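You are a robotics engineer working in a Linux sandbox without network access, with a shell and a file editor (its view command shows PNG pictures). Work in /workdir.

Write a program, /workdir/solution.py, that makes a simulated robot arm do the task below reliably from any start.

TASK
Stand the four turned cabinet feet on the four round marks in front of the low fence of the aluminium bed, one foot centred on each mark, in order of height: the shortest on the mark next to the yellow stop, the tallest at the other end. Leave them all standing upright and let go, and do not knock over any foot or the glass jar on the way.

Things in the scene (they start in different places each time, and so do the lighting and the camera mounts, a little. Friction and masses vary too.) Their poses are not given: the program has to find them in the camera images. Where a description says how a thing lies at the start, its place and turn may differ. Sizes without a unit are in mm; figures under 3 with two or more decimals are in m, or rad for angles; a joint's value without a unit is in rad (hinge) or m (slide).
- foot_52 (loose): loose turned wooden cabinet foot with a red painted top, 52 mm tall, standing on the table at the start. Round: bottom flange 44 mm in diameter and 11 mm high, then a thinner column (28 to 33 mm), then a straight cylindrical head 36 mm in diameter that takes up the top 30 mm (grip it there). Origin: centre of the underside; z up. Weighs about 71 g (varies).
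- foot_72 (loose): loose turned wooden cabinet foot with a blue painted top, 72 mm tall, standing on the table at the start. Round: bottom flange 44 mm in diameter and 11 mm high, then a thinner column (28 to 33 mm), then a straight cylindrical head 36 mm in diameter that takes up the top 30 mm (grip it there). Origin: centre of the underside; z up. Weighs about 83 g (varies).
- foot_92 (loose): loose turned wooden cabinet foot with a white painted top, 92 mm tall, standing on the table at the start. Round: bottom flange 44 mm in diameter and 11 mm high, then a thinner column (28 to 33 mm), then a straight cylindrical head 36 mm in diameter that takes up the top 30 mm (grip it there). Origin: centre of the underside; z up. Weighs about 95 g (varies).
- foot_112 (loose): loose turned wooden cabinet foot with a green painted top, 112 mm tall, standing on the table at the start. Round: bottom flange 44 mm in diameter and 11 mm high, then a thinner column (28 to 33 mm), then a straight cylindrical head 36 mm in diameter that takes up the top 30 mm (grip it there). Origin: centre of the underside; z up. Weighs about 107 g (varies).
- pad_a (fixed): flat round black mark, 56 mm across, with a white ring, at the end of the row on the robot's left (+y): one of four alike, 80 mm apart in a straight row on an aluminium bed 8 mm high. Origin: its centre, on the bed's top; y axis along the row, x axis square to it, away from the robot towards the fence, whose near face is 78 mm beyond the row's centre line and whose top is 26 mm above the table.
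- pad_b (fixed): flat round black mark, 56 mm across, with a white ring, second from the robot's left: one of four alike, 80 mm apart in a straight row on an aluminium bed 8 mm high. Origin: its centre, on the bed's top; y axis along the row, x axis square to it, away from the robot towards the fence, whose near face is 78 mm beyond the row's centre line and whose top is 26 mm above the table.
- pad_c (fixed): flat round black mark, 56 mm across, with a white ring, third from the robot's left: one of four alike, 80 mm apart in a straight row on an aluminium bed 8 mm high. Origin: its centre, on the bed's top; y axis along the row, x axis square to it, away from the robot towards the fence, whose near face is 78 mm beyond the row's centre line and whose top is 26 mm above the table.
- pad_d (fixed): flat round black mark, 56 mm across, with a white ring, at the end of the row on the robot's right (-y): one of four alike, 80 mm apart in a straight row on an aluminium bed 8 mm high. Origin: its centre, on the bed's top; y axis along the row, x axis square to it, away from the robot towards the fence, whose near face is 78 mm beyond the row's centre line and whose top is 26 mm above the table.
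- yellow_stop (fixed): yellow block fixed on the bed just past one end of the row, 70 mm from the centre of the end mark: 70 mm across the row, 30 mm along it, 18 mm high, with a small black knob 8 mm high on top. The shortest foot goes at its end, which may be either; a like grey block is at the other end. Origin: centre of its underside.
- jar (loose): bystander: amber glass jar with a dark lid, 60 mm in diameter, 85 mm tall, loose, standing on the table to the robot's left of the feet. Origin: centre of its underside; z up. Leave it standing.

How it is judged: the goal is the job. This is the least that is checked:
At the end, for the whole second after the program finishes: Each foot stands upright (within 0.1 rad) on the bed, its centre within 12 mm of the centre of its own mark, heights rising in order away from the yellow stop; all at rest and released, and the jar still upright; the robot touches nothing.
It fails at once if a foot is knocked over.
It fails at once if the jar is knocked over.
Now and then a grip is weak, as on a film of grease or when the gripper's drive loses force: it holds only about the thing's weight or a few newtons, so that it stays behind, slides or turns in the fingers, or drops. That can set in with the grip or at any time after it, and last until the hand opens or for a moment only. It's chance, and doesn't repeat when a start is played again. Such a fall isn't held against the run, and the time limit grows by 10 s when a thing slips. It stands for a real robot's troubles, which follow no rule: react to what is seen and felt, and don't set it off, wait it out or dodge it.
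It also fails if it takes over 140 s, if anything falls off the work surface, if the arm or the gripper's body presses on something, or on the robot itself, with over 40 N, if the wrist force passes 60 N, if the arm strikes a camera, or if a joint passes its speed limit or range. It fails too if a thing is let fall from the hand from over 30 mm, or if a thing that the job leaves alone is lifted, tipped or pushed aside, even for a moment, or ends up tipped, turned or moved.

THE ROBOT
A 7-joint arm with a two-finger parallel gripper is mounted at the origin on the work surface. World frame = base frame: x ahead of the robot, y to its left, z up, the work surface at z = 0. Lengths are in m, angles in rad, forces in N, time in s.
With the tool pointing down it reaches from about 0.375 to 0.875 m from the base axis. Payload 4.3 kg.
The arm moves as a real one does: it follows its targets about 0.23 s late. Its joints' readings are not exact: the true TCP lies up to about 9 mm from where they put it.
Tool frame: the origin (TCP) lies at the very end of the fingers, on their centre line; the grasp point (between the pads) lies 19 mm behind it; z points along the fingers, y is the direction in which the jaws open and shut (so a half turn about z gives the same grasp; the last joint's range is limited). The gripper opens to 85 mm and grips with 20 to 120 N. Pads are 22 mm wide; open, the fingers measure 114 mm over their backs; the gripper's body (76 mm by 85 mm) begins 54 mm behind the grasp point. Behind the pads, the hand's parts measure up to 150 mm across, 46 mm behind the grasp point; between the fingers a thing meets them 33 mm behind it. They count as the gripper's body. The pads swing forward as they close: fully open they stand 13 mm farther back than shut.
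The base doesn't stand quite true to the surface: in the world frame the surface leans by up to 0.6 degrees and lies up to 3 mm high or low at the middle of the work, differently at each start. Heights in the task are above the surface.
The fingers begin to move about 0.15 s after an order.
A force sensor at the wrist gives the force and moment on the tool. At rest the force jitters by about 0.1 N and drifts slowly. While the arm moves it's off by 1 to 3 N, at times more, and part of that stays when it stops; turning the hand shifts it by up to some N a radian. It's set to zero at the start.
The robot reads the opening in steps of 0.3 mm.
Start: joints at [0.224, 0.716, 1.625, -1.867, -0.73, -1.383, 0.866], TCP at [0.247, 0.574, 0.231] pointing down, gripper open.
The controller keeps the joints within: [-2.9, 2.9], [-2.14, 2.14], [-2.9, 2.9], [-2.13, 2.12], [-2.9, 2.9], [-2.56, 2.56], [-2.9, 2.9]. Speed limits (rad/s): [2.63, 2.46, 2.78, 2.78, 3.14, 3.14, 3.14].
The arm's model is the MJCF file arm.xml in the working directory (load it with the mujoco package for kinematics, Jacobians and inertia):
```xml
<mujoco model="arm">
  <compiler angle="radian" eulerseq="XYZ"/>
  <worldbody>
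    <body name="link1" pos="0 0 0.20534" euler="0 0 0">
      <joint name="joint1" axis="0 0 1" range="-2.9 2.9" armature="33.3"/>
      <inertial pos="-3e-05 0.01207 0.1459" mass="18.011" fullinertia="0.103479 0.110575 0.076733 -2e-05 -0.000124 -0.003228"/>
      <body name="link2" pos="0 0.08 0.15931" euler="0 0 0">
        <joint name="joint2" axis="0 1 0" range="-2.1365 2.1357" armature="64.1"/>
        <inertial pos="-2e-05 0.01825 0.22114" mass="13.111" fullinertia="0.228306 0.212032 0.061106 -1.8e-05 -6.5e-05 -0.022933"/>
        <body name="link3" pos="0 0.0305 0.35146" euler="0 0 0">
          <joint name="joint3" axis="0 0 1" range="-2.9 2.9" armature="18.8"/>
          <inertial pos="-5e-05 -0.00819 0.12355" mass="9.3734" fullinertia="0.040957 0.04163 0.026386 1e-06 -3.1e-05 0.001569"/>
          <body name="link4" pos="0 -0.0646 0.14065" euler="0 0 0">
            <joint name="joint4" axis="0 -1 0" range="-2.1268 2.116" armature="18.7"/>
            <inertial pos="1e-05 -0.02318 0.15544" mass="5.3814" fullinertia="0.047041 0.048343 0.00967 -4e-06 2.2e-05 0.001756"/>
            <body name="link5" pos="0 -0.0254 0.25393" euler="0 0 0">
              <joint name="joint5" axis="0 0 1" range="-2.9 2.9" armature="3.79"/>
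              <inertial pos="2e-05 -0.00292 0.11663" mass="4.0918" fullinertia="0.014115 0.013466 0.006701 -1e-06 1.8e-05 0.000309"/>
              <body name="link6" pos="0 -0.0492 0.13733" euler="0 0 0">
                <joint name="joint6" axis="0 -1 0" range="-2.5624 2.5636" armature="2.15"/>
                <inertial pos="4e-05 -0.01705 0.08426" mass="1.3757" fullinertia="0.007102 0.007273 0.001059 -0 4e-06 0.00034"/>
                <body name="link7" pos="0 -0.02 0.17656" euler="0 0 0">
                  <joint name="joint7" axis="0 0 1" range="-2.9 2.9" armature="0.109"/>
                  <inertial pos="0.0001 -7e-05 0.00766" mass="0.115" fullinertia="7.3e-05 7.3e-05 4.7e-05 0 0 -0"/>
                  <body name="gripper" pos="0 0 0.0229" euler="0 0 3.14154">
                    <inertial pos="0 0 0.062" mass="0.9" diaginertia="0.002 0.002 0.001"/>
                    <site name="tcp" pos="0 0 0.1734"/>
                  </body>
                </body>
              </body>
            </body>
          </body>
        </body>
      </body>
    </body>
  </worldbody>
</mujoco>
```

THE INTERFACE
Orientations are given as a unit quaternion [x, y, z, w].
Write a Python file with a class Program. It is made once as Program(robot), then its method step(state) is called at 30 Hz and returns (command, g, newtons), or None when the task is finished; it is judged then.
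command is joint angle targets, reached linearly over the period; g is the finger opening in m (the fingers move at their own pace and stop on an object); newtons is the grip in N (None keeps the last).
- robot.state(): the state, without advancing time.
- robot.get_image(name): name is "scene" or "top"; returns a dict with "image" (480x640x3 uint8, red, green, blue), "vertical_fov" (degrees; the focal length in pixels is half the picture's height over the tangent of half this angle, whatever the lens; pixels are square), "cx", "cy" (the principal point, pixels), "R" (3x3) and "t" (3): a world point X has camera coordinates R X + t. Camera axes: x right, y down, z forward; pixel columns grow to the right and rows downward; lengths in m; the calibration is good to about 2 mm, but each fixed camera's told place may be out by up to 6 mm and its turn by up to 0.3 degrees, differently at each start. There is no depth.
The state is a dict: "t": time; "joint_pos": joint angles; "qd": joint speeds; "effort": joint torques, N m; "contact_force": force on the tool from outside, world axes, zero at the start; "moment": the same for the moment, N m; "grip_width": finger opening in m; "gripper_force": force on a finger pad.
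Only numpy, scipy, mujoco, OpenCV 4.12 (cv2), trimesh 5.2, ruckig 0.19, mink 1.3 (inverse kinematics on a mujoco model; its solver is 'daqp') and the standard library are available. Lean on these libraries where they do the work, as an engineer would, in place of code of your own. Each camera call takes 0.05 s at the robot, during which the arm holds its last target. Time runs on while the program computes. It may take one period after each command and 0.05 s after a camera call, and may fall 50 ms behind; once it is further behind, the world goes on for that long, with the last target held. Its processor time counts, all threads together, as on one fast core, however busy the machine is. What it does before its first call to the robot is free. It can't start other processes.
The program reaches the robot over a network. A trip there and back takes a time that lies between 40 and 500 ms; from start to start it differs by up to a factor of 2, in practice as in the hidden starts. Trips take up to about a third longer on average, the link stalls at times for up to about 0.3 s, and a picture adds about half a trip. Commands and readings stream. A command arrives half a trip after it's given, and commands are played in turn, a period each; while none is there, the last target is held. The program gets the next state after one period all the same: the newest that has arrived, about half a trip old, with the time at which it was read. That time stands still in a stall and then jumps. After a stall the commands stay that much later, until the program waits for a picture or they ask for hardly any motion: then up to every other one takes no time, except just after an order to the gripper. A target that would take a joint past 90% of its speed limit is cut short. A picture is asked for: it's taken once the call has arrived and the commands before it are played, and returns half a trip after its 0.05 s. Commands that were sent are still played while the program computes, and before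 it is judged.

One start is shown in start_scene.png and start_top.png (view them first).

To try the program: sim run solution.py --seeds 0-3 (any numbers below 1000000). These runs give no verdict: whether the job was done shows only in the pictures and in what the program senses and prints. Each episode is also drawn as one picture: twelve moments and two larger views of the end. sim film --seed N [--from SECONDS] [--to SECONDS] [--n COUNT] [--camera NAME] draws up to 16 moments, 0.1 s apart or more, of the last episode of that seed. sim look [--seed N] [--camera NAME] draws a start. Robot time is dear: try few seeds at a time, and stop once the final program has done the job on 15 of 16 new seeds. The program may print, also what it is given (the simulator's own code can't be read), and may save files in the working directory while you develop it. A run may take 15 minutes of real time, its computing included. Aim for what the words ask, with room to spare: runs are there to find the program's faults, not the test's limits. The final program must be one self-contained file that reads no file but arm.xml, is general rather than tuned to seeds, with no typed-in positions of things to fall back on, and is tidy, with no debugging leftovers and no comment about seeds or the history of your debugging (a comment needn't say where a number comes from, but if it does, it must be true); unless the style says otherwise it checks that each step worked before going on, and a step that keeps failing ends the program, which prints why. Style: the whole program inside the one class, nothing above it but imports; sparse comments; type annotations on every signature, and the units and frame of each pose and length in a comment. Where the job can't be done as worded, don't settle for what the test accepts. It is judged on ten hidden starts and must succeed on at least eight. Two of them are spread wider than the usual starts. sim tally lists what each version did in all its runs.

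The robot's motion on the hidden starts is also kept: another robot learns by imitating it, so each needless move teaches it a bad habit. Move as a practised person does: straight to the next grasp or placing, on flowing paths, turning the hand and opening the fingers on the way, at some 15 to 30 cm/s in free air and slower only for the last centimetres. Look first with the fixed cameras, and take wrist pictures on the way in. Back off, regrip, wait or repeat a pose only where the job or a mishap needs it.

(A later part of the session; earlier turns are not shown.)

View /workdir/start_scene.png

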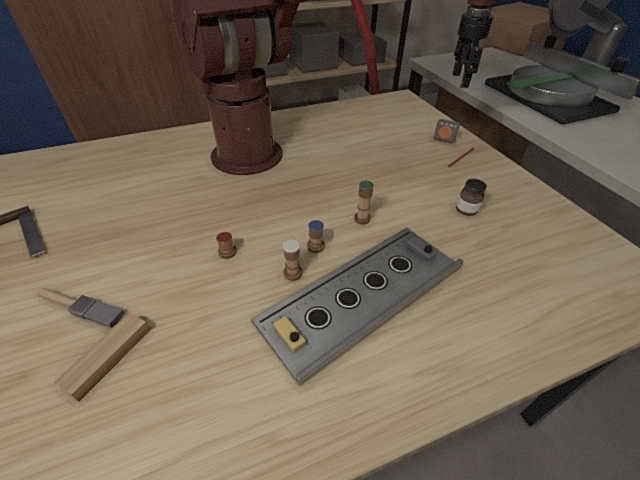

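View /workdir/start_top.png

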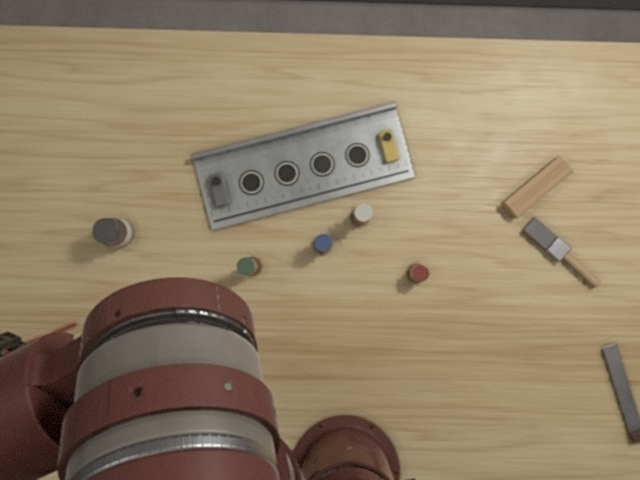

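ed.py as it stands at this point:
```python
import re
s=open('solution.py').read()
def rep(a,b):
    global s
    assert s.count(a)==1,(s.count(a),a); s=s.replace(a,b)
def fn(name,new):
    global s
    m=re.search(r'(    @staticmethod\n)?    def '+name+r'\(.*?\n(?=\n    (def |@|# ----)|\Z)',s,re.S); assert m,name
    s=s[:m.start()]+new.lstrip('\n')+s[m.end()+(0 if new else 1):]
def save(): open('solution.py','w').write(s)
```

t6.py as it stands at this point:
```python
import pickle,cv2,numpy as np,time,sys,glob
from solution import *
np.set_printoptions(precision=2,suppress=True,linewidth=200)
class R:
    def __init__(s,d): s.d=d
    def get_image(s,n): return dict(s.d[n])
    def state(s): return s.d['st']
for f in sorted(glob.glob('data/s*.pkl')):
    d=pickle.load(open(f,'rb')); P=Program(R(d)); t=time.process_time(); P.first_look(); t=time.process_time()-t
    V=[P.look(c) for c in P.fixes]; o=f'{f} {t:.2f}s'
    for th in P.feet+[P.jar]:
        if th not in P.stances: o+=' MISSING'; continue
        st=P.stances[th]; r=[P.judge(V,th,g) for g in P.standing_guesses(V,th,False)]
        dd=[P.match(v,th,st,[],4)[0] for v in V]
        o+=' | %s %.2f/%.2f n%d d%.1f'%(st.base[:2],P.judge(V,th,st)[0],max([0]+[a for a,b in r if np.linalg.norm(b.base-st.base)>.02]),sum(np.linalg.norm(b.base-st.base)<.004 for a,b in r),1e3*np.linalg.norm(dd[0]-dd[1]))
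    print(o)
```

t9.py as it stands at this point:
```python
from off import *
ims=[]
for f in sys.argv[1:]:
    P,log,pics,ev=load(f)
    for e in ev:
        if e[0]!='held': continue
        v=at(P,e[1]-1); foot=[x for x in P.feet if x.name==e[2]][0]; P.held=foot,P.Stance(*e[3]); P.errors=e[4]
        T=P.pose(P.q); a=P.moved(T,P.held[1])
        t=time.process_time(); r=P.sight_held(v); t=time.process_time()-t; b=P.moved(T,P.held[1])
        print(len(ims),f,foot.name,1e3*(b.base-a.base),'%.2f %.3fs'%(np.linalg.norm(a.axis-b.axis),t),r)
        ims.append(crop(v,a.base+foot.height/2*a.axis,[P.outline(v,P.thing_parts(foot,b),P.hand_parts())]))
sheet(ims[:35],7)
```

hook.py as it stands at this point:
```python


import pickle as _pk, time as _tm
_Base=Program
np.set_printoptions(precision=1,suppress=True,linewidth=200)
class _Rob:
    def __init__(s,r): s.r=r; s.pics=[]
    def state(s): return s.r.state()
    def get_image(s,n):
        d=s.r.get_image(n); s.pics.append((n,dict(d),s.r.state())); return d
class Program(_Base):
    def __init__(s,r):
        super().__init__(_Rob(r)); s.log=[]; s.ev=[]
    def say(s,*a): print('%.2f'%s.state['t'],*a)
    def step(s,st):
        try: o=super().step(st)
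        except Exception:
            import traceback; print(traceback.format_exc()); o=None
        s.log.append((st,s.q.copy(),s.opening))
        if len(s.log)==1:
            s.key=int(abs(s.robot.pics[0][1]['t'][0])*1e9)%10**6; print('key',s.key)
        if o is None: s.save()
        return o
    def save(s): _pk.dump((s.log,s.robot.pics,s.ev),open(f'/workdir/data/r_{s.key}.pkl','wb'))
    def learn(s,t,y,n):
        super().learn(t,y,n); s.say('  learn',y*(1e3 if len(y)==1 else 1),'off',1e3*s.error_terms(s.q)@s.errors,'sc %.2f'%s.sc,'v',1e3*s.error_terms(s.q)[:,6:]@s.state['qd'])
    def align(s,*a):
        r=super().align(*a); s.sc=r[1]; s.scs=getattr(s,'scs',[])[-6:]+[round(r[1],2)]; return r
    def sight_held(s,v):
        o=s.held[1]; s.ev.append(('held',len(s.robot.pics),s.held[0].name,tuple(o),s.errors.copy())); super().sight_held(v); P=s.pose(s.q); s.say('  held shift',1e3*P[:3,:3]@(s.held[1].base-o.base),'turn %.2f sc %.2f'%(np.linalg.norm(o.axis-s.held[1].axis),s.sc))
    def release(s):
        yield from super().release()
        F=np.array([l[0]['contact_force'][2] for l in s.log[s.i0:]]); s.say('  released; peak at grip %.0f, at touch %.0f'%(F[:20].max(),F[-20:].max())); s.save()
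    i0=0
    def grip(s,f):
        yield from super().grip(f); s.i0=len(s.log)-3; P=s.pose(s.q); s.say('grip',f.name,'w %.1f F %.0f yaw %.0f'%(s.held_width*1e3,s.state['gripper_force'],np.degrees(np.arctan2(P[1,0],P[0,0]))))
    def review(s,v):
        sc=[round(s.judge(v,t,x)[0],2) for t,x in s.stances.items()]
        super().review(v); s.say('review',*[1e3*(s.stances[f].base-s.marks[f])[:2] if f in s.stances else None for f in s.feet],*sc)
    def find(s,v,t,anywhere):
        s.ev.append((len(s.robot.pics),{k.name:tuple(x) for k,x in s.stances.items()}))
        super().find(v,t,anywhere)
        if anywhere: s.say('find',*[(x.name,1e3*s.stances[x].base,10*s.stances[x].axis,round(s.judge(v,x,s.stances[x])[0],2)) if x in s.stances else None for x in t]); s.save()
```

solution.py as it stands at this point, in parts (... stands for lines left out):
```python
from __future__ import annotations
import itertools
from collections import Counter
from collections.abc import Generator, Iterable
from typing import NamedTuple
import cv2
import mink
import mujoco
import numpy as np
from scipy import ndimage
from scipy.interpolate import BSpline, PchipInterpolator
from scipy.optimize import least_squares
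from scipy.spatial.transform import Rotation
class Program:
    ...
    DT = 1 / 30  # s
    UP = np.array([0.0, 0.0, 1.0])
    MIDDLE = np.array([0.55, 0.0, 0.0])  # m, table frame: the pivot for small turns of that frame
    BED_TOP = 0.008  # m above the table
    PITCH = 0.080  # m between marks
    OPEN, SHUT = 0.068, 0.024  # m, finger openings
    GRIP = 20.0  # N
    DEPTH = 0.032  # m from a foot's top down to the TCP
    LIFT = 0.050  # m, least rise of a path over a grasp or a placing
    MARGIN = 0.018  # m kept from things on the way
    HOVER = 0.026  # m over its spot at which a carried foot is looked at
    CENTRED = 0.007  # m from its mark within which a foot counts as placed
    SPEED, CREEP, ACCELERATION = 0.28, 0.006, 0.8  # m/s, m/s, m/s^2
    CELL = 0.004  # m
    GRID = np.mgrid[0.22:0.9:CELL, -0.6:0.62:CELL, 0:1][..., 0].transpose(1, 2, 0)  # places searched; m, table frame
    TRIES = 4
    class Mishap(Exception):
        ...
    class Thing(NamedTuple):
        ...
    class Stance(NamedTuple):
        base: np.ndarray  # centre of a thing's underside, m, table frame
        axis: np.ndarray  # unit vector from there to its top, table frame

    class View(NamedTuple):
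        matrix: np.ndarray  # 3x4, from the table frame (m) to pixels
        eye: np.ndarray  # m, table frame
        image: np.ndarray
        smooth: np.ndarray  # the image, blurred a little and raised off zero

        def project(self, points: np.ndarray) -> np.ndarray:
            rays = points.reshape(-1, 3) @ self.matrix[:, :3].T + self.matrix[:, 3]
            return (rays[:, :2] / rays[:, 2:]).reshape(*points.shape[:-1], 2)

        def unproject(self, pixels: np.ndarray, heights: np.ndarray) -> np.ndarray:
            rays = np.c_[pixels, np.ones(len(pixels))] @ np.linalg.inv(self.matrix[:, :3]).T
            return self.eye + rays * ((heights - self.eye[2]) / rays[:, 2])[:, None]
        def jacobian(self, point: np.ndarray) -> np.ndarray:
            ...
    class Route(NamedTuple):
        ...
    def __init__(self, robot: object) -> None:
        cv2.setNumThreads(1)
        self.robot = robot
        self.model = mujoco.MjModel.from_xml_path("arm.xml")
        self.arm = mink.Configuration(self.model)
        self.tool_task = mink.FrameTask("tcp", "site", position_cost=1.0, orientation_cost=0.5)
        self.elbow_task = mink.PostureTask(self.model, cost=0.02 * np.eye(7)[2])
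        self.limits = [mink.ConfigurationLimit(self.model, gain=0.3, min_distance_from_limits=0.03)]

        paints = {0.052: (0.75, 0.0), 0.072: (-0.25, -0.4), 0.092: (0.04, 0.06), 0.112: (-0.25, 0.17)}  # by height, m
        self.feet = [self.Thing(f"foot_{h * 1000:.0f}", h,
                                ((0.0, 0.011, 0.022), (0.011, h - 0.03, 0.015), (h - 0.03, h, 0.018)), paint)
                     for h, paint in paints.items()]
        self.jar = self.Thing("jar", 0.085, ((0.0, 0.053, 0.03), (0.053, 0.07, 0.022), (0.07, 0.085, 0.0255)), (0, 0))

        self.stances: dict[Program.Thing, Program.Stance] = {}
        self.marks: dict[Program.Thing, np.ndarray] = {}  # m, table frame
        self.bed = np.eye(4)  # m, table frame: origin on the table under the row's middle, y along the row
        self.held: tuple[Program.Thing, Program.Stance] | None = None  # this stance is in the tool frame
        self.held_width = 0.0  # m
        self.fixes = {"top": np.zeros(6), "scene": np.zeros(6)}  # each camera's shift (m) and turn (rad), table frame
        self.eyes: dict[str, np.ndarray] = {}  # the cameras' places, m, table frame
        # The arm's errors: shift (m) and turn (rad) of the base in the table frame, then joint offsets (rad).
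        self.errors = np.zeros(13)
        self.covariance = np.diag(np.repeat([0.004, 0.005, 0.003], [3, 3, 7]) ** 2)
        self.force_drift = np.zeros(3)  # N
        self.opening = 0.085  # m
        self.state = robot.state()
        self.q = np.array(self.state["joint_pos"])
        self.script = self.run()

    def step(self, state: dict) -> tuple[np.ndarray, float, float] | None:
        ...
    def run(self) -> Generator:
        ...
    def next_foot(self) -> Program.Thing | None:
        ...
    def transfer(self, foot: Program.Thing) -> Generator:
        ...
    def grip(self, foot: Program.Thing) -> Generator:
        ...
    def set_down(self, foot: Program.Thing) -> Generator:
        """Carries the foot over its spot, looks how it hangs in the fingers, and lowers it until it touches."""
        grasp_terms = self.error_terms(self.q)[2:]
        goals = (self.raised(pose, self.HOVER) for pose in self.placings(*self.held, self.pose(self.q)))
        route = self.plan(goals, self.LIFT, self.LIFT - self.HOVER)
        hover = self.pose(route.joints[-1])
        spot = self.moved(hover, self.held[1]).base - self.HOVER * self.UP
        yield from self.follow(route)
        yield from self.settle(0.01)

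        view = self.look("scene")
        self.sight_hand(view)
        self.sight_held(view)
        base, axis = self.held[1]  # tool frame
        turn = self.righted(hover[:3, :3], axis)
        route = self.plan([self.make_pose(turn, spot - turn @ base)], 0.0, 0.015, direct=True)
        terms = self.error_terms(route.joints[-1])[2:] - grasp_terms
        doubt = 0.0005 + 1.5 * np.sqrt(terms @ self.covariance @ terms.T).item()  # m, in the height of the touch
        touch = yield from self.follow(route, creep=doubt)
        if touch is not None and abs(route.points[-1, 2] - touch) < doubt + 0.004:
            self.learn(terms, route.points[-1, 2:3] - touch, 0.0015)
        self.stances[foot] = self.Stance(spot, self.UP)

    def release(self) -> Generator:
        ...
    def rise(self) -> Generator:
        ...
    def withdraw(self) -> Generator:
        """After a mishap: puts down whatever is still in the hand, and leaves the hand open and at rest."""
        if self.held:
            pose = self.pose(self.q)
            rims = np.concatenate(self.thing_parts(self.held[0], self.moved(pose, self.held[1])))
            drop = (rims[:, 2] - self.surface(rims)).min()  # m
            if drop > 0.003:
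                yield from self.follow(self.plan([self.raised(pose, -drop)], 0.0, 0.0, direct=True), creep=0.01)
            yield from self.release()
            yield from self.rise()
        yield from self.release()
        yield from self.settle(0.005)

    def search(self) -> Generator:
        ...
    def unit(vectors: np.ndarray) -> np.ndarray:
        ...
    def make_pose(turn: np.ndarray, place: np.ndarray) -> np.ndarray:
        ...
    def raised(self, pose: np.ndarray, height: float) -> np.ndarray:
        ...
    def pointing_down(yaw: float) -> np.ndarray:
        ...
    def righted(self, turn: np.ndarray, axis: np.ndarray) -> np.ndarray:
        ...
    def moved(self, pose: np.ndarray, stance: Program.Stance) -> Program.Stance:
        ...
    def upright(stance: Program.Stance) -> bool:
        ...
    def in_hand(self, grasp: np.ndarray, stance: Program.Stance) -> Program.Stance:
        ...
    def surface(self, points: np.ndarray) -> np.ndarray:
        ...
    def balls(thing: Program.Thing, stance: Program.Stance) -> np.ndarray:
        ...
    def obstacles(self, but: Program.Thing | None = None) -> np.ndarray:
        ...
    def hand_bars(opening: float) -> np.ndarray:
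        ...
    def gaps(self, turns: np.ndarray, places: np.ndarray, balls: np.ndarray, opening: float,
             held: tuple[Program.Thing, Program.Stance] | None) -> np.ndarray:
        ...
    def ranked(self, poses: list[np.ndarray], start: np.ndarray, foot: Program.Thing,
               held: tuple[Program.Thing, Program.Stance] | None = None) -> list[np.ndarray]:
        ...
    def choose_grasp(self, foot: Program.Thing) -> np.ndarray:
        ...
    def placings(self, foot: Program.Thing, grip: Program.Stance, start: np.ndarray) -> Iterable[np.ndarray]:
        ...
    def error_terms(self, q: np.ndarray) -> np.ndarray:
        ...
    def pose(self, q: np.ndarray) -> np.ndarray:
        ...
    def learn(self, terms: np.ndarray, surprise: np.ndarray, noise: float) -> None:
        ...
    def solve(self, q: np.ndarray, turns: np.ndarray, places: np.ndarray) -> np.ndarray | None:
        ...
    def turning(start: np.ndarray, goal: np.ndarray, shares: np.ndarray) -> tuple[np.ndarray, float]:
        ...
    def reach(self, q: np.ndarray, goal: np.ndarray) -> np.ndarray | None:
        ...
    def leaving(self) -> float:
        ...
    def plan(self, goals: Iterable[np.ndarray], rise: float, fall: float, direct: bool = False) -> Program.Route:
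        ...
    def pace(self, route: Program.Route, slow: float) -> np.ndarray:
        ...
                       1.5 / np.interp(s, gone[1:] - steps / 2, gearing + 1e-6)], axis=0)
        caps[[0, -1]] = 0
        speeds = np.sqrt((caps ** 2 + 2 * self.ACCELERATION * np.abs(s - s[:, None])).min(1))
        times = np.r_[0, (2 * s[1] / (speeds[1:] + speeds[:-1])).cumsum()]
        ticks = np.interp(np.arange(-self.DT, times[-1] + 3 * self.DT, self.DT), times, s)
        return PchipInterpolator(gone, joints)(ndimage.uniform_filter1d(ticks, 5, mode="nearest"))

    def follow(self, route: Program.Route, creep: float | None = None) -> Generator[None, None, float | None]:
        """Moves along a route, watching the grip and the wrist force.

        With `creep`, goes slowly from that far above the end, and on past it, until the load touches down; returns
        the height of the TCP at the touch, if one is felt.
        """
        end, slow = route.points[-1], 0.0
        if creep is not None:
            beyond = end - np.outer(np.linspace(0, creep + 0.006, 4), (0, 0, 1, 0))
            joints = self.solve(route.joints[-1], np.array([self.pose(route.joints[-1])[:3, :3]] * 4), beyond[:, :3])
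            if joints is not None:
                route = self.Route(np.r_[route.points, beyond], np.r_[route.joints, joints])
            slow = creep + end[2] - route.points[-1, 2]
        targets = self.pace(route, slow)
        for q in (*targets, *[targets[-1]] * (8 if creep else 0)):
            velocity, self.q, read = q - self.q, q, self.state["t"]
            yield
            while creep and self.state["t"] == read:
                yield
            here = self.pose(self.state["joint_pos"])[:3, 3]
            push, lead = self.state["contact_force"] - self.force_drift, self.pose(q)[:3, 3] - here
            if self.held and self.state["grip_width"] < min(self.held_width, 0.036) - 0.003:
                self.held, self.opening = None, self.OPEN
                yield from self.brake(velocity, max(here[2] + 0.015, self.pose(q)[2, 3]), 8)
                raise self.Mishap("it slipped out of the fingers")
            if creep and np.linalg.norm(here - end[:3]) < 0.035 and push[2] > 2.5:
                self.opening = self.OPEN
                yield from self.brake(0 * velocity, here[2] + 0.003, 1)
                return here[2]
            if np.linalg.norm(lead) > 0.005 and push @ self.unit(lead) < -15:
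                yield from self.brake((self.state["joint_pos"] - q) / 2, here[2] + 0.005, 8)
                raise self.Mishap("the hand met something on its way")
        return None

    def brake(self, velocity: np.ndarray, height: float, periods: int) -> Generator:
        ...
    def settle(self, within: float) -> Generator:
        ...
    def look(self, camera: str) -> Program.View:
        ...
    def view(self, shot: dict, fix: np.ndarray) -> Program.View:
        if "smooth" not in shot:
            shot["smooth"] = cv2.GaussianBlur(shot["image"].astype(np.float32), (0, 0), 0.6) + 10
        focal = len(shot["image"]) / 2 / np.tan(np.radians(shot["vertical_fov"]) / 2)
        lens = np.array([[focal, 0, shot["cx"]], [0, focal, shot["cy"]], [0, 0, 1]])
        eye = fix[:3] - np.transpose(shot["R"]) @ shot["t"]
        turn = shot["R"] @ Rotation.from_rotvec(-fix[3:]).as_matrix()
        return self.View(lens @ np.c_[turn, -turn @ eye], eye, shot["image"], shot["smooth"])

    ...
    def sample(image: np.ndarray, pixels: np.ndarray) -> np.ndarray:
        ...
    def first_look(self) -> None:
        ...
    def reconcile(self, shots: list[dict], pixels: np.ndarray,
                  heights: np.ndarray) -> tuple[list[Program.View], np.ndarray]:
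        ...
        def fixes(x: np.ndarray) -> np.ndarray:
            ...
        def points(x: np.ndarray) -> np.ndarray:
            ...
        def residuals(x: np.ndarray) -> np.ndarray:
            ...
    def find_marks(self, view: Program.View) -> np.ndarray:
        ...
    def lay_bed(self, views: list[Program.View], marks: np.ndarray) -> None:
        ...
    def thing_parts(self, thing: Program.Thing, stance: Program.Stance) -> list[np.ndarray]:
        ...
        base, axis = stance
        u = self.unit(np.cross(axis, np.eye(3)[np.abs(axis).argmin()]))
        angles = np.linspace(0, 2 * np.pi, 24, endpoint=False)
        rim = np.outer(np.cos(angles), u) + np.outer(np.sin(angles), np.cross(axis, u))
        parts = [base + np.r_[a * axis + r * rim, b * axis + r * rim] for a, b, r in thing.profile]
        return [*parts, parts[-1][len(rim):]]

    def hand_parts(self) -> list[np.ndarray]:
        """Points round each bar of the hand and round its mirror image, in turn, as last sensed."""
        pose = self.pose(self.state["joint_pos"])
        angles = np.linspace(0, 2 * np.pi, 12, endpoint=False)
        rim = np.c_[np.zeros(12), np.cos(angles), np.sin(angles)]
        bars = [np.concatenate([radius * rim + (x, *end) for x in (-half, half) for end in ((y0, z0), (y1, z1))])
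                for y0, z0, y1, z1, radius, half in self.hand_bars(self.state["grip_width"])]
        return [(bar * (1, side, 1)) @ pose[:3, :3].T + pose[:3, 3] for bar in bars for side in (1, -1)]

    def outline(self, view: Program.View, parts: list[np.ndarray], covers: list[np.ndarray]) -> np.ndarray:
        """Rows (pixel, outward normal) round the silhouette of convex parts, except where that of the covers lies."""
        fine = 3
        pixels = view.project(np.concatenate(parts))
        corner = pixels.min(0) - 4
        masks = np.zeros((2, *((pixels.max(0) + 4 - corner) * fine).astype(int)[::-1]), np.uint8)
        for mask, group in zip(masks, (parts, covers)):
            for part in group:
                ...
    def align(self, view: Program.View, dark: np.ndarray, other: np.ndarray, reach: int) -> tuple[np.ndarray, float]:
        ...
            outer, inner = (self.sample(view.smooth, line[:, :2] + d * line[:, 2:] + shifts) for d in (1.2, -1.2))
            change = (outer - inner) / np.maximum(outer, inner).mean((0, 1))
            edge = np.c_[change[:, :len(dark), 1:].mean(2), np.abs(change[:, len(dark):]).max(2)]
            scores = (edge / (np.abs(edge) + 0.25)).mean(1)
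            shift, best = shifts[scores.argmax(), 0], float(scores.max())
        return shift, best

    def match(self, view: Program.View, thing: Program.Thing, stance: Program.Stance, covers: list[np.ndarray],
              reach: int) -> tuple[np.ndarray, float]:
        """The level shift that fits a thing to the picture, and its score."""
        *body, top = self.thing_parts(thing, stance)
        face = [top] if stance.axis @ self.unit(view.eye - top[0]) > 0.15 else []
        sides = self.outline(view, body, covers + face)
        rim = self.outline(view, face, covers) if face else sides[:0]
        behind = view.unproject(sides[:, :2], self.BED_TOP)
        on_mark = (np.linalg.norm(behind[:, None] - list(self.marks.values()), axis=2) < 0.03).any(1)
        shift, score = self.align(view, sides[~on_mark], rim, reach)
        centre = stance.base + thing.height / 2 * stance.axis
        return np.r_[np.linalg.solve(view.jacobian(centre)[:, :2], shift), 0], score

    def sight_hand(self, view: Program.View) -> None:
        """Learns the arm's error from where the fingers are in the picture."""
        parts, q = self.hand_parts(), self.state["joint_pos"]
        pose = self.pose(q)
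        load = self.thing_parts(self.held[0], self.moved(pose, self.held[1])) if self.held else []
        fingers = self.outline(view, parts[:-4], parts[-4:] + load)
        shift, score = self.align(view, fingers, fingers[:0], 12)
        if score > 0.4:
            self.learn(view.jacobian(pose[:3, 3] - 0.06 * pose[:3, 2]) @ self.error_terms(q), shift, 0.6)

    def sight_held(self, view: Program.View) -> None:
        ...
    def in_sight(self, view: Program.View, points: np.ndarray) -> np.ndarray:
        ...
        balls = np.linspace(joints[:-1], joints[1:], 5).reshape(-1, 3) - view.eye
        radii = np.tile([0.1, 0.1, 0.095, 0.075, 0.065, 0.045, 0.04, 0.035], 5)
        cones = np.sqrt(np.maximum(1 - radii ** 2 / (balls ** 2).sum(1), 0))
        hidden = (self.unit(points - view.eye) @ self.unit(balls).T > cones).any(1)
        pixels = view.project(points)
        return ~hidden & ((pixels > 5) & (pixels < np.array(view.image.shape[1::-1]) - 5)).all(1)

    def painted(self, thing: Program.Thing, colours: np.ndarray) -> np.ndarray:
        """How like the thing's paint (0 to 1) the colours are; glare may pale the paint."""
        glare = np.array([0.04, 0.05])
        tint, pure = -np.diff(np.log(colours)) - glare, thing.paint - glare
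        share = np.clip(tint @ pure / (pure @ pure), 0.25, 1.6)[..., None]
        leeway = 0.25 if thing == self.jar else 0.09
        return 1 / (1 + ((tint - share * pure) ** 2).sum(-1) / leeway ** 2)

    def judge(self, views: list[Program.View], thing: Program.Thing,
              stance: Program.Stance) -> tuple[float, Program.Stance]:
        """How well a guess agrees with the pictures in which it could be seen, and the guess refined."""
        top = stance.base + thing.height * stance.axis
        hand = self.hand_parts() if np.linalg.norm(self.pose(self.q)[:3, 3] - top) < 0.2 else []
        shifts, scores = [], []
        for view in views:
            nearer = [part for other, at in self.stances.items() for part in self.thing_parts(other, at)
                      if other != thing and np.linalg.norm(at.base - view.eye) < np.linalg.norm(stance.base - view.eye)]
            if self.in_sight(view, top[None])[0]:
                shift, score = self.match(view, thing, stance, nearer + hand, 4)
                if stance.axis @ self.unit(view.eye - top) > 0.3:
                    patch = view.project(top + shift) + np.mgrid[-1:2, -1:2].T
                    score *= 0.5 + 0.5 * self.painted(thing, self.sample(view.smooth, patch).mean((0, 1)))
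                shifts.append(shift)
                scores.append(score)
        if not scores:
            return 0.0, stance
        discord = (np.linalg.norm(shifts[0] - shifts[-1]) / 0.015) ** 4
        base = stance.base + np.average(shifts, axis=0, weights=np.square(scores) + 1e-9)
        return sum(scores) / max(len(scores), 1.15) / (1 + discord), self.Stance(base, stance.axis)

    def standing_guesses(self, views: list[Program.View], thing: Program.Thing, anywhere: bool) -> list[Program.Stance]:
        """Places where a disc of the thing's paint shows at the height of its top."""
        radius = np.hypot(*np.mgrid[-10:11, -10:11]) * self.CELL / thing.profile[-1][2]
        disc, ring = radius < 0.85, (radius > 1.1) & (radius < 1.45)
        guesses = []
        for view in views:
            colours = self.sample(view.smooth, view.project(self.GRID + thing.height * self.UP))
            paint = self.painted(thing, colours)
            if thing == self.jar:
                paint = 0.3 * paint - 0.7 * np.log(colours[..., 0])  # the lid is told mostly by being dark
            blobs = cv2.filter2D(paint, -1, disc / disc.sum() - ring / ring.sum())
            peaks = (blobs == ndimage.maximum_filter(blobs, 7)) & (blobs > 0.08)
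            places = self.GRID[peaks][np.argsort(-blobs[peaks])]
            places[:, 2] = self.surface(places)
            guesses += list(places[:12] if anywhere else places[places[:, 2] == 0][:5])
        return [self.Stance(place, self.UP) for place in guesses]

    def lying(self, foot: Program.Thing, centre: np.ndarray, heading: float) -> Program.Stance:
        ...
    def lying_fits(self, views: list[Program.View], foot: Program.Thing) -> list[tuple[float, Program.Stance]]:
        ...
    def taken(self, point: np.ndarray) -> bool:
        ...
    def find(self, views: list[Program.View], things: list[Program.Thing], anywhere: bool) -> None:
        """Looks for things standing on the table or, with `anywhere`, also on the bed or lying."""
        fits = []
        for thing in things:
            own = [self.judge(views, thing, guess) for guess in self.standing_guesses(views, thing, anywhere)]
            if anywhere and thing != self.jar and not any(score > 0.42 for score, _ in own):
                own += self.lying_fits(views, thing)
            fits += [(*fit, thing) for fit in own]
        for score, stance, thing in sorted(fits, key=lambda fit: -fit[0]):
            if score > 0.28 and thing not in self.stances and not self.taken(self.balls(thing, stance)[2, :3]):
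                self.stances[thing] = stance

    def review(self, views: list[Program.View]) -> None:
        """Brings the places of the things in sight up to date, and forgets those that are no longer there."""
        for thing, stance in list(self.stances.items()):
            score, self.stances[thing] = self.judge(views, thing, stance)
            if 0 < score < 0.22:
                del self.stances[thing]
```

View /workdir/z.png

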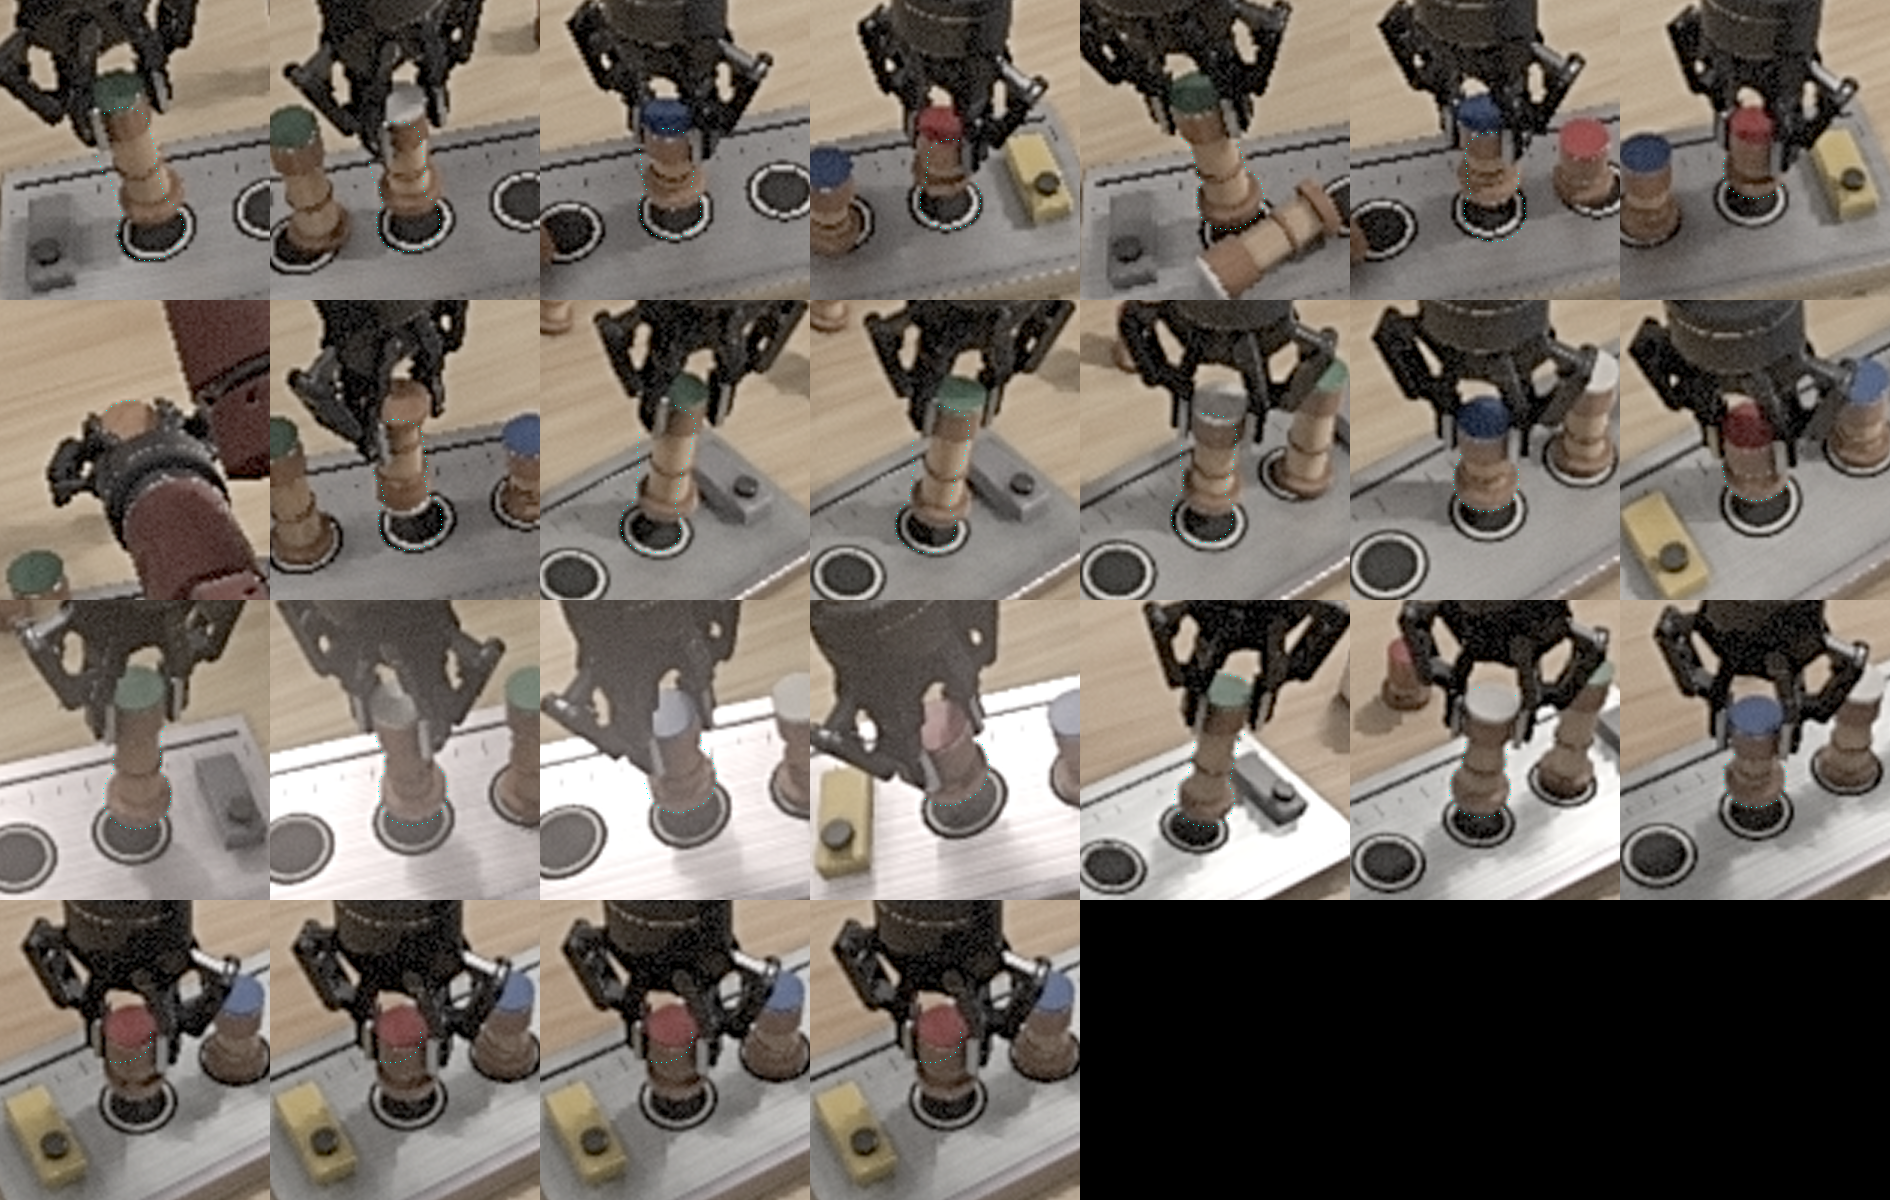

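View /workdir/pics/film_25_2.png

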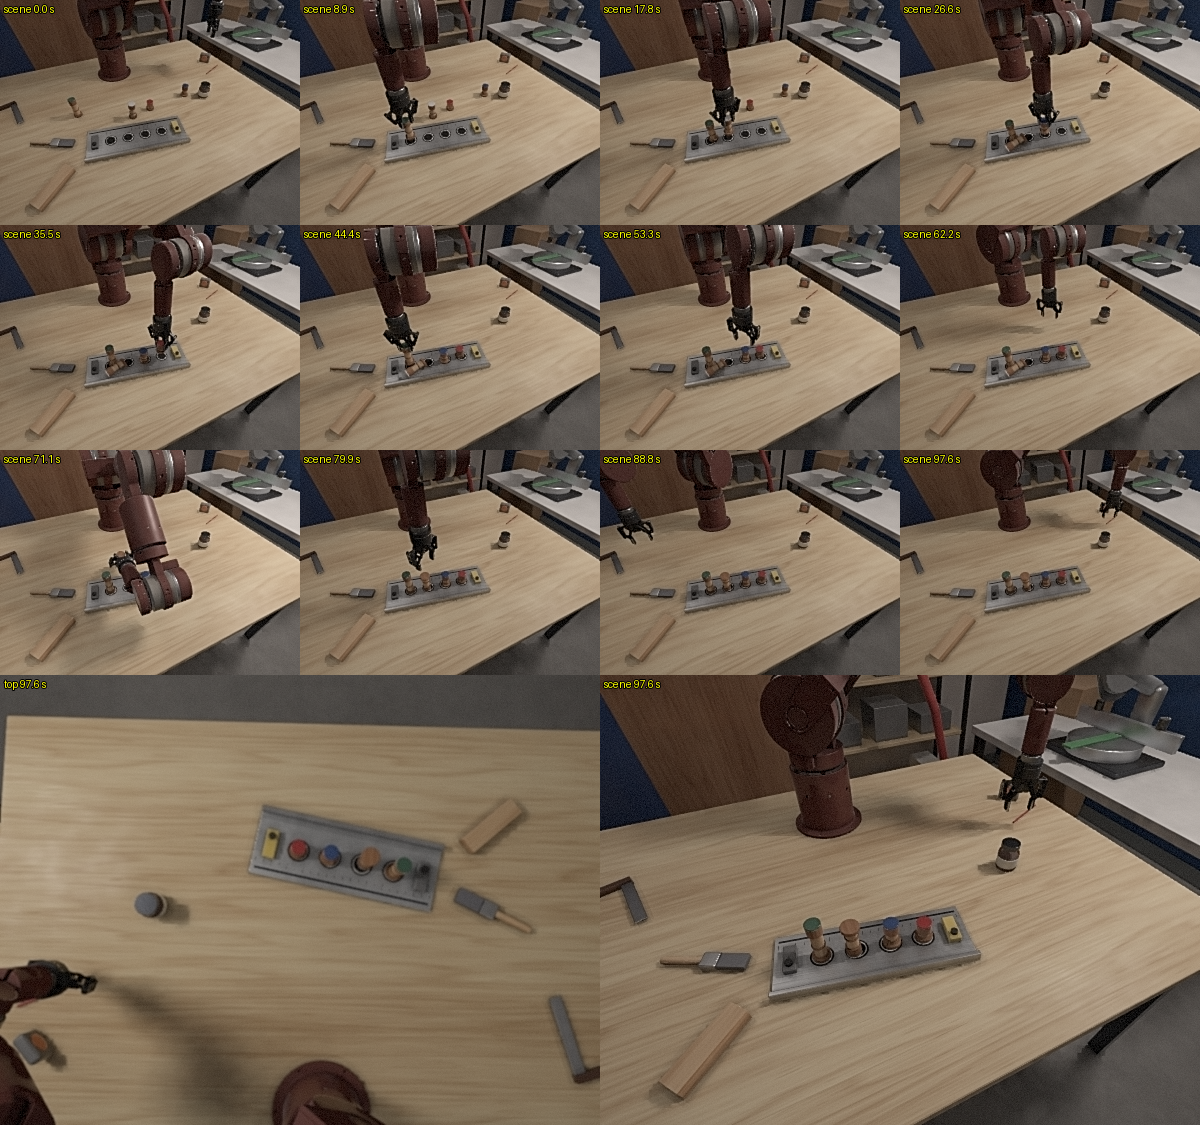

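```bash
cd /workdir; python - <<'E'
from ed import *
rep("h - 0.03, 0.015)","h - 0.03, 0.0145)")
rep("raised off zero\n","raised off zero\n        tint: np.ndarray  # log(red / green), log(green / blue)\n")
rep('''(0, 0), 0.6) + 10
''','''(0, 0), 0.6) + 10
            shot["tint"] = cv2.transform(cv2.blur(cv2.log(shot["smooth"]), (3, 3)), np.array([[1, -1, 0], [0, 1, -1.0]]))
''')
rep('shot["image"], shot["smooth"])','shot["image"], shot["smooth"], shot["tint"])')
fn('hand_parts','''
    def hand_parts(self) -> list[np.ndarray]:
        """Points round each bar of the two fingers, and last round the body, as last sensed."""
        pose = self.pose(self.state["joint_pos"])
        angles = np.linspace(0, 2 * np.pi, 12, endpoint=False)
        rim = np.c_[np.zeros(12), np.cos(angles), np.sin(angles)]
        bars = [np.concatenate([radius * rim + (x, *end) for x in (-half, half) for end in ((y0, z0), (y1, z1))])
                for y0, z0, y1, z1, radius, half in self.hand_bars(self.state["grip_width"])[:-2]]
        body = np.concatenate([rim[:, ::-1] * (x, 0.04, 0) + (0, 0, z)
                               for x, z in ((0.02, -0.09), (0.038, -0.125), (0.04, -0.37))])  # m, tool frame
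        return [part @ pose[:3, :3].T + pose[:3, 3] for part in (*bars, *(bar * (1, -1, 1) for bar in bars), body)]
''')
fn('outline','''
    def outlines(self, view: Program.View, parts: list[tuple[int, np.ndarray]],
                 covers: list[np.ndarray]) -> list[np.ndarray]:
        """Draws convex parts, labelled 1 to 3, one over another.

        Returns, for each label, rows (pixel, outward normal) round what shows of it beside the covers.
        """
        fine = 3
        pixels = view.project(np.concatenate([part for _, part in parts]))
        corner = pixels.min(0) - 4
        labels = np.zeros(((pixels.max(0) + 4 - corner) * fine).astype(int)[::-1], np.uint8)
        for label, part in (*parts, *((4, cover) for cover in covers)):
            hull = cv2.convexHull(np.rint((view.project(part) - corner) * fine * 16).astype(np.int32))
            cv2.fillConvexPoly(labels, hull, label, shift=4)
        covered = cv2.dilate(cv2.inRange(labels, 4, 4), np.ones((5, 5)))
        lines = []
        for label in (1, 2, 3):
            mask = cv2.morphologyEx(cv2.inRange(labels, label, label), cv2.MORPH_OPEN, None)
            contours = cv2.findContours(mask, cv2.RETR_LIST, cv2.CHAIN_APPROX_NONE)[0]
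            x, y = np.concatenate([np.zeros((0, 1, 2), int), *contours])[::5, 0].T
            slopes = cv2.spatialGradient(cv2.blur(mask, (5, 5)))
            normals = -self.unit(np.c_[slopes[0][y, x], slopes[1][y, x]].astype(float))
            lines.append(np.c_[np.c_[x, y] / fine + corner, normals][covered[y, x] == 0])
        return lines
''')
fn('align','''
    def align(self, view: Program.View, lines: list[np.ndarray], reach: int,
              thing: Program.Thing | None = None) -> tuple[np.ndarray, float]:
        """The shift, up to `reach` pixels, that best lays outlines on edges, and its score (below 1).

        The outlines are of dark parts, pale parts and paint. A thing's edges count as far as its colour lies inside.
        """
        line, sides = np.concatenate(lines), len(lines[0]) + len(lines[1])
        shift, best, weights = np.zeros(2), 0.0, None
        if len(line) < 20:
            return shift, best
        for steps in (np.arange(-reach, reach + 1.0), np.linspace(-0.75, 0.75, 7)):
            shifts = shift + np.stack(np.meshgrid(steps, steps), -1).reshape(-1, 1, 2)
            outer, inner = (self.sample(view.smooth, line[:, :2] + d * line[:, 2:] + shifts) for d in (1.2, -1.2))
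            beside, within = (self.sample(view.tint, line[:, :2] + d * line[:, 2:] + shifts) for d in (2, -2))
            change = (outer - inner) / np.maximum(outer, inner).mean()
            edge = (change[..., 1] + change[..., 2]) / 2
            fits = np.ones_like(edge)
            if thing in self.feet:
                edge = np.where(beside[..., 0] < 0.1, np.abs(edge), edge) + 1.5 * (within - beside)[..., 0]
                fits = np.clip((within[..., 0] - 0.05) / 0.1, 0, 1)
            if thing:
                edge[:, sides:] = np.abs(change[:, sides:]).max(2) + np.abs(within - beside)[:, sides:].max(2)
                fits[:, sides:] = 0.3 + 0.7 * self.painted(thing, within[:, sides:])
            scores = (edge / (np.abs(edge) + 0.3) * (fits if weights is None else weights)).mean(1)
            shift, best, weights = shifts[scores.argmax(), 0], float(scores.max()), fits[scores.argmax()]
        return shift, best
''')
fn('match','''
    def match(self, view: Program.View, thing: Program.Thing, stance: Program.Stance, covers: list[np.ndarray],
              reach: int) -> tuple[np.ndarray, float]:
        """The level shift that fits a thing to the picture, and its score."""
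        parts = list(zip((1, 2, 1, 3), self.thing_parts(thing, stance)))
        centre = stance.base + thing.height / 2 * stance.axis
        facing = stance.axis @ self.unit(view.eye - centre)
        drawn = parts if facing > 0.25 else parts[:3] if facing > 0 else parts[2::-1]
        shift, score = self.align(view, self.outlines(view, drawn, covers), reach, thing)
        return np.r_[np.linalg.solve(view.jacobian(centre)[:, :2], shift), 0], score
''')
rep('''        fingers = self.outline(view, parts[:-4], parts[-4:] + load)
        shift, score = self.align(view, fingers, fingers[:0], 12)
''','''        fingers = self.outlines(view, [(1, part) for part in parts[:-1]], parts[-1:] + load)
        shift, score = self.align(view, fingers, 7 if self.errors.any() else 11)
''')
rep("if score > 0.4:","if score > 0.45:")
fn('sight_held','''
    def sight_held(self, view: Program.View) -> float:
        """Corrects the foot's stance in the hand: it may have slid down or, if it was picked up lying, turned.

        Returns how much lower it hangs than was thought.
        """
        pose = self.pose(self.state["joint_pos"])
        foot, (base, axis) = self.held[0], self.moved(pose, self.held[1])
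        slips = [(slide, 0.0) for slide in np.arange(0, self.DEPTH - 0.003, 0.007)]  # m, rad
        if abs(self.held[1].axis[0]) > 0.2:
            slips += [(0.0, angle) for angle in np.linspace(-1.5, 1.5, 16)]
        covers, fits = self.hand_parts(), []
        for slide, angle in slips:
            turned = Rotation.from_rotvec(angle * pose[:3, 1]).apply(axis)
            guess = self.Stance(base + (foot.height - 0.015) * (axis - turned) - slide * axis, turned)
            shift, score = self.match(view, foot, guess, covers, 2)
            if slide:
                ray = guess.base - view.eye
                shift -= ray * (shift @ ray) / (ray[:2] @ ray[:2])
            fits.append((score - 0.04 * bool(slide or angle), self.Stance(guess.base + shift, turned)))
        score, stance = max(fits, key=lambda fit: fit[0])
        if score < self.FAINT:
            return 0.0
        self.held = foot, self.moved(np.linalg.inv(pose), stance)
        return max(base[2] - stance.base[2], 0.0)
''')
rep("    TRIES = 4\n","    FAINT, CLEAR = 0.25, 0.33  # outline scores that confirm a thing where it is expected, and anywhere\n    TRIES = 4\n")
rep("0 < score < 0.22","0 < score < self.FAINT")
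rep("score > 0.28 and","score > self.CLEAR and")
rep("thing: Program.Thing, colours: np.ndarray","thing: Program.Thing, tints: np.ndarray")
rep("the colours are; glare","the tints are; glare")
rep("-np.diff(np.log(colours)) - glare","tints - glare")
rep('''                if stance.axis @ self.unit(view.eye - top) > 0.3:
                    patch = view.project(top + shift) + np.mgrid[-1:2, -1:2].T
                    score *= 0.5 + 0.5 * self.painted(thing, self.sample(view.smooth, patch).mean((0, 1)))
                shifts.append(shift)
                scores.append(score)
''','''                if score:
                    shifts.append(shift)
                    scores.append(score)
''')
rep('''            colours = self.sample(view.smooth, view.project(self.GRID + thing.height * self.UP))
            paint = self.painted(thing, colours)
            if thing == self.jar:
                paint = 0.3 * paint - 0.7 * np.log(colours[..., 0])  # the lid is told mostly by being dark
''','''            pixels = view.project(self.GRID + thing.height * self.UP)
            paint = self.painted(thing, self.sample(view.tint, pixels))
            if thing == self.jar:  # its lid is told mostly by being dark
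                paint = 0.3 * paint - 0.7 * np.log(self.sample(view.smooth, pixels)[..., 0])
''')
rep('''            places[:, 2] = self.surface(places)
''','''            places = places[self.in_sight(view, places + thing.height * self.UP)]
            tops = view.unproject(view.project(places + thing.height * self.UP), self.surface(places) + thing.height)
            places = np.c_[tops[:, :2], self.surface(places)]
''')
rep("        self.sight_held(view)\n","        slid = self.sight_held(view)\n")
rep('''self.follow(route, creep=doubt)
        if touch is not None and abs''','''self.follow(route, creep=doubt + min(slid, 0.004), beyond=doubt + slid + 0.008)
        if touch is not None and not slid and abs''')
rep("creep: float | None = None) -> Generator[None, None, float | None]:","creep: float = 0.0,\n               beyond: float = 0.0) -> Generator[None, None, float | None]:")
rep('''With `creep`, goes slowly from that far above the end, and on past it, until the load touches down; returns
        the height of the TCP at the touch, if one is felt.''','''To set a load down, goes slowly from `creep` above the end to at most `beyond` below it, and lets go at the
        touch; returns the height of the TCP then, if a touch is felt.''')
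rep('''        if creep is not None:
            beyond = end - np.outer(np.linspace(0, creep + 0.006, 4), (0, 0, 1, 0))''','''        if creep:
            below = end - np.outer(np.linspace(0, beyond, 4), (0, 0, 1, 0))''')
rep("* 4), beyond[:, :3])","* 4), below[:, :3])")
rep("np.r_[route.points, beyond]","np.r_[route.points, below]")
rep("                yield from self.follow(self.plan([self.raised(pose, -drop)], 0.0, 0.0, direct=True), creep=0.01)","                route = self.plan([self.raised(pose, -drop)], 0.0, 0.0, direct=True)\n                yield from self.follow(route, creep=0.01, beyond=0.015)")
rep("np.linalg.norm(here - end[:3]) < 0.035 and push[2]","push[2]")
save()
h=open('hook.py').read()
h=h.replace("super().sight_held(v); P","r=super().sight_held(v); P").replace("s.held[1].axis),s.sc))","s.held[1].axis),max(s.scs[-5:]))); return r")
open('hook.py','w').write(h)
t=open('t9.py').read()
t=t.replace("[P.outline(v,P.thing_parts(foot,b),P.hand_parts())]","P.outlines(v,list(zip((1,2,1,3),P.thing_parts(foot,b))),P.hand_parts())").replace("t),r)","t),np.array([P.match(v,foot,P.Stance(a.base-d*a.axis,a.axis),P.hand_parts(),2)[1] for d in np.arange(5)*.007]))")
open('t9.py','w').write(t)
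E
export OMP_NUM_THREADS=1; python t6.py;  python t9.py keep/a[012345].pkl
```

```text
data/s0.pkl 0.39s MISSING | [0.57 0.3 ] 0.40/0.18 n2 d1.4 | [ 0.54 -0.08] 0.37/0.08 n2 d2.1 | [ 0.48 -0.12] 0.35/0.18 n2 d0.3 MISSING
data/s1.pkl 0.36s MISSING | [ 0.46 -0.15] 0.41/0.09 n2 d1.7 | [0.41 0.17] 0.46/0.13 n2 d1.1 | [ 0.38 -0.22] 0.33/0.21 n2 d1.1 MISSING
data/s10.pkl 0.37s MISSING | [ 0.51 -0.23] 0.35/0.08 n2 d1.5 | [0.4 0.2] 0.41/0.14 n2 d0.5 | [ 0.52 -0.12] 0.35/0.17 n2 d1.2 MISSING
data/s11.pkl 0.36s | [ 0.52 -0.17] 0.36/0.22 n2 d0.8 | [0.37 0.28] 0.35/0.21 n1 d13.2 | [0.54 0.  ] 0.40/0.10 n2 d1.8 | [ 0.42 -0.17] 0.41/0.17 n2 d0.5 MISSING
data/s12.pkl 0.35s | [ 0.48 -0.21] 0.37/0.22 n2 d0.8 | [ 0.54 -0.07] 0.45/0.09 n2 d3.2 | [0.37 0.33] 0.35/0.18 n1 d10.6 MISSING MISSING
data/s13.pkl 0.36s MISSING | [ 0.48 -0.14] 0.38/0.10 n2 d0.0 | [0.48 0.23] 0.41/0.08 n2 d0.5 MISSING MISSING
data/s14.pkl 0.37s MISSING | [0.39 0.2 ] 0.40/0.07 n2 d0.7 | [0.47 0.09] 0.38/0.11 n2 d2.3 MISSING MISSING
data/s15.pkl 0.33s MISSING | [0.48 0.15] 0.39/0.16 n2 d2.2 | [0.45 0.27] 0.36/0.20 n2 d0.5 MISSING MISSING
data/s2.pkl 0.36s MISSING | [0.43 0.32] 0.38/0.34 n1 d6.5 | [ 0.47 -0.02] 0.44/0.21 n2 d2.1 MISSING | [0.48 0.41] 0.34/0.13 n2 d5.0
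data/s3.pkl 0.35s MISSING MISSING | [0.38 0.19] 0.33/0.21 n1 d6.4 MISSING MISSING
data/s4.pkl 0.38s MISSING | [0.5  0.26] 0.42/0.09 n2 d1.2 | [ 0.49 -0.11] 0.36/0.18 n2 d1.1 MISSING MISSING
data/s5.pkl 0.38s MISSING | [ 0.54 -0.32] 0.35/0.13 n2 d1.3 | [ 0.42 -0.06] 0.42/0.14 n2 d0.5 | [ 0.47 -0.12] 0.34/0.12 n2 d1.6 MISSING
data/s6.pkl 0.36s MISSING | [ 0.47 -0.26] 0.36/0.36 n2 d1.5 | [0.56 0.31] 0.36/0.14 n2 d1.5 | [0.42 0.14] 0.39/0.22 n2 d0.6 MISSING
data/s7.pkl 0.33s MISSING | [ 0.46 -0.04] 0.39/0.21 n2 d3.3 MISSING MISSING MISSING
data/s8.pkl 0.34s MISSING | [ 0.52 -0.1 ] 0.40/0.09 n2 d0.0 | [0.44 0.33] 0.34/0.18 n2 d1.8 | [ 0.41 -0.29] 0.35/0.24 n2 d0.5 MISSING
data/s9.pkl 0.35s MISSING | [ 0.51 -0.06] 0.41/0.17 n2 d2.4 | [ 0.47 -0.17] 0.37/0.08 n2 d1.3 | [ 0.43 -0.05] 0.40/0.23 n2 d1.4 MISSING
0 keep/a0.pkl foot_112 [-2.6  -1.08  0.  ] 0.00 0.010s [0.31 0.29 0.21 0.16 0.12]
1 keep/a0.pkl foot_92 [-2.18  2.63  0.  ] 0.00 0.009s [0.31 0.31 0.23 0.14 0.14]
2 keep/a0.pkl foot_72 [-0.97 -2.12  0.  ] 0.00 0.009s [0.29 0.28 0.24 0.19 0.13]
3 keep/a0.pkl foot_52 [-1.25  0.12  0.  ] 0.00 0.008s [0.31 0.31 0.19 0.13 0.15]
4 keep/a1.pkl foot_112 [-5.02  2.74 -0.  ] 0.00 0.010s [0.33 0.29 0.23 0.19 0.16]
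5 keep/a1.pkl foot_92 [-2.5   2.15 -0.  ] 0.00 0.009s [0.4  0.35 0.24 0.18 0.17]
6 keep/a1.pkl foot_72 [-1.27  2.15  0.  ] 0.00 0.009s [0.37 0.36 0.25 0.18 0.18]
7 keep/a1.pkl foot_52 [-2.34  0.52  0.  ] 0.00 0.008s [0.37 0.34 0.19 0.2  0.21]
8 keep/a2.pkl foot_112 [ 2.69 -0.16  0.  ] 0.00 0.009s [0.3  0.29 0.28 0.2  0.18]
9 keep/a2.pkl foot_92 [2.51 0.74 0.  ] 0.00 0.008s [0.29 0.28 0.25 0.2  0.16]
10 keep/a2.pkl foot_72 [ 4.76 -5.88 -0.  ] 0.00 0.008s [0.29 0.26 0.25 0.2  0.19]
11 keep/a2.pkl foot_52 [0. 0. 0.] 0.00 0.007s [0.19 0.2  0.22 0.25 0.26]
12 keep/a2.pkl foot_112 [ 3.74 -0.89  0.  ] 0.00 0.009s [0.33 0.32 0.31 0.25 0.19]
13 keep/a2.pkl foot_72 [ 3.56 -0.38  0.  ] 0.00 0.008s [0.28 0.26 0.23 0.18 0.22]
14 keep/a2.pkl foot_52 [0. 0. 0.] 0.00 0.007s [0.21 0.24 0.23 0.25 0.23]
15 keep/a2.pkl foot_92 [77.78 -6.19 42.15] 1.05 0.023s [0.2  0.24 0.21 0.   0.  ]
16 keep/a2.pkl foot_92 [0. 0. 0.] 0.00 0.008s [0.22 0.21 0.21 0.2  0.19]
17 keep/a3.pkl foot_112 [2.92 1.19 0.  ] 0.00 0.009s [0.26 0.27 0.21 0.18 0.18]
18 keep/a3.pkl foot_112 [ 3.88 -5.48  0.  ] 0.00 0.009s [0.28 0.27 0.27 0.22 0.19]
19 keep/a3.pkl foot_92 [ 0.59 -0.32  0.  ] 0.00 0.009s [0.31 0.31 0.27 0.18 0.15]
20 keep/a3.pkl foot_72 [ 4.25 -2.49 -0.  ] 0.00 0.009s [0.31 0.31 0.31 0.27 0.19]
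21 keep/a3.pkl foot_52 [0. 0. 0.] 0.00 0.008s [0.18 0.19 0.2  0.25 0.24]
22 keep/a4.pkl foot_112 [-3.94  2.9   0.  ] 0.00 0.010s [0.31 0.3  0.21 0.17 0.15]
23 keep/a4.pkl foot_92 [-0.29  2.09  0.  ] 0.00 0.009s [0.27 0.27 0.2  0.18 0.16]
24 keep/a4.pkl foot_72 [0. 0. 0.] 0.00 0.009s [0.23 0.2  0.17 0.16 0.15]
25 keep/a4.pkl foot_52 [0. 0. 0.] 0.00 0.008s [0.22 0.21 0.19 0.21 0.21]
26 keep/a5.pkl foot_112 [-1.75  1.84  0.  ] 0.00 0.009s [0.36 0.35 0.28 0.2  0.19]
27 keep/a5.pkl foot_92 [-1.47  2.09 -0.  ] 0.00 0.009s [0.37 0.37 0.27 0.17 0.19]
28 keep/a5.pkl foot_72 [ 3.31  0.63 -0.  ] 0.00 0.009s [0.33 0.34 0.31 0.2  0.2 ]
29 keep/a5.pkl foot_52 [0. 0. 0.] 0.00 0.008s [0.19 0.17 0.17 0.26 0.25]
30 keep/a5.pkl foot_52 [-6.38  2.7   0.  ] 0.00 0.008s [0.26 0.19 0.21 0.23 0.26]
31 keep/a5.pkl foot_52 [0. 0. 0.] 0.00 0.008s [0.2  0.19 0.2  0.21 0.24]
32 keep/a5.pkl foot_52 [0. 0. 0.] 0.00 0.008s [0.19 0.2  0.2  0.21 0.26]
```

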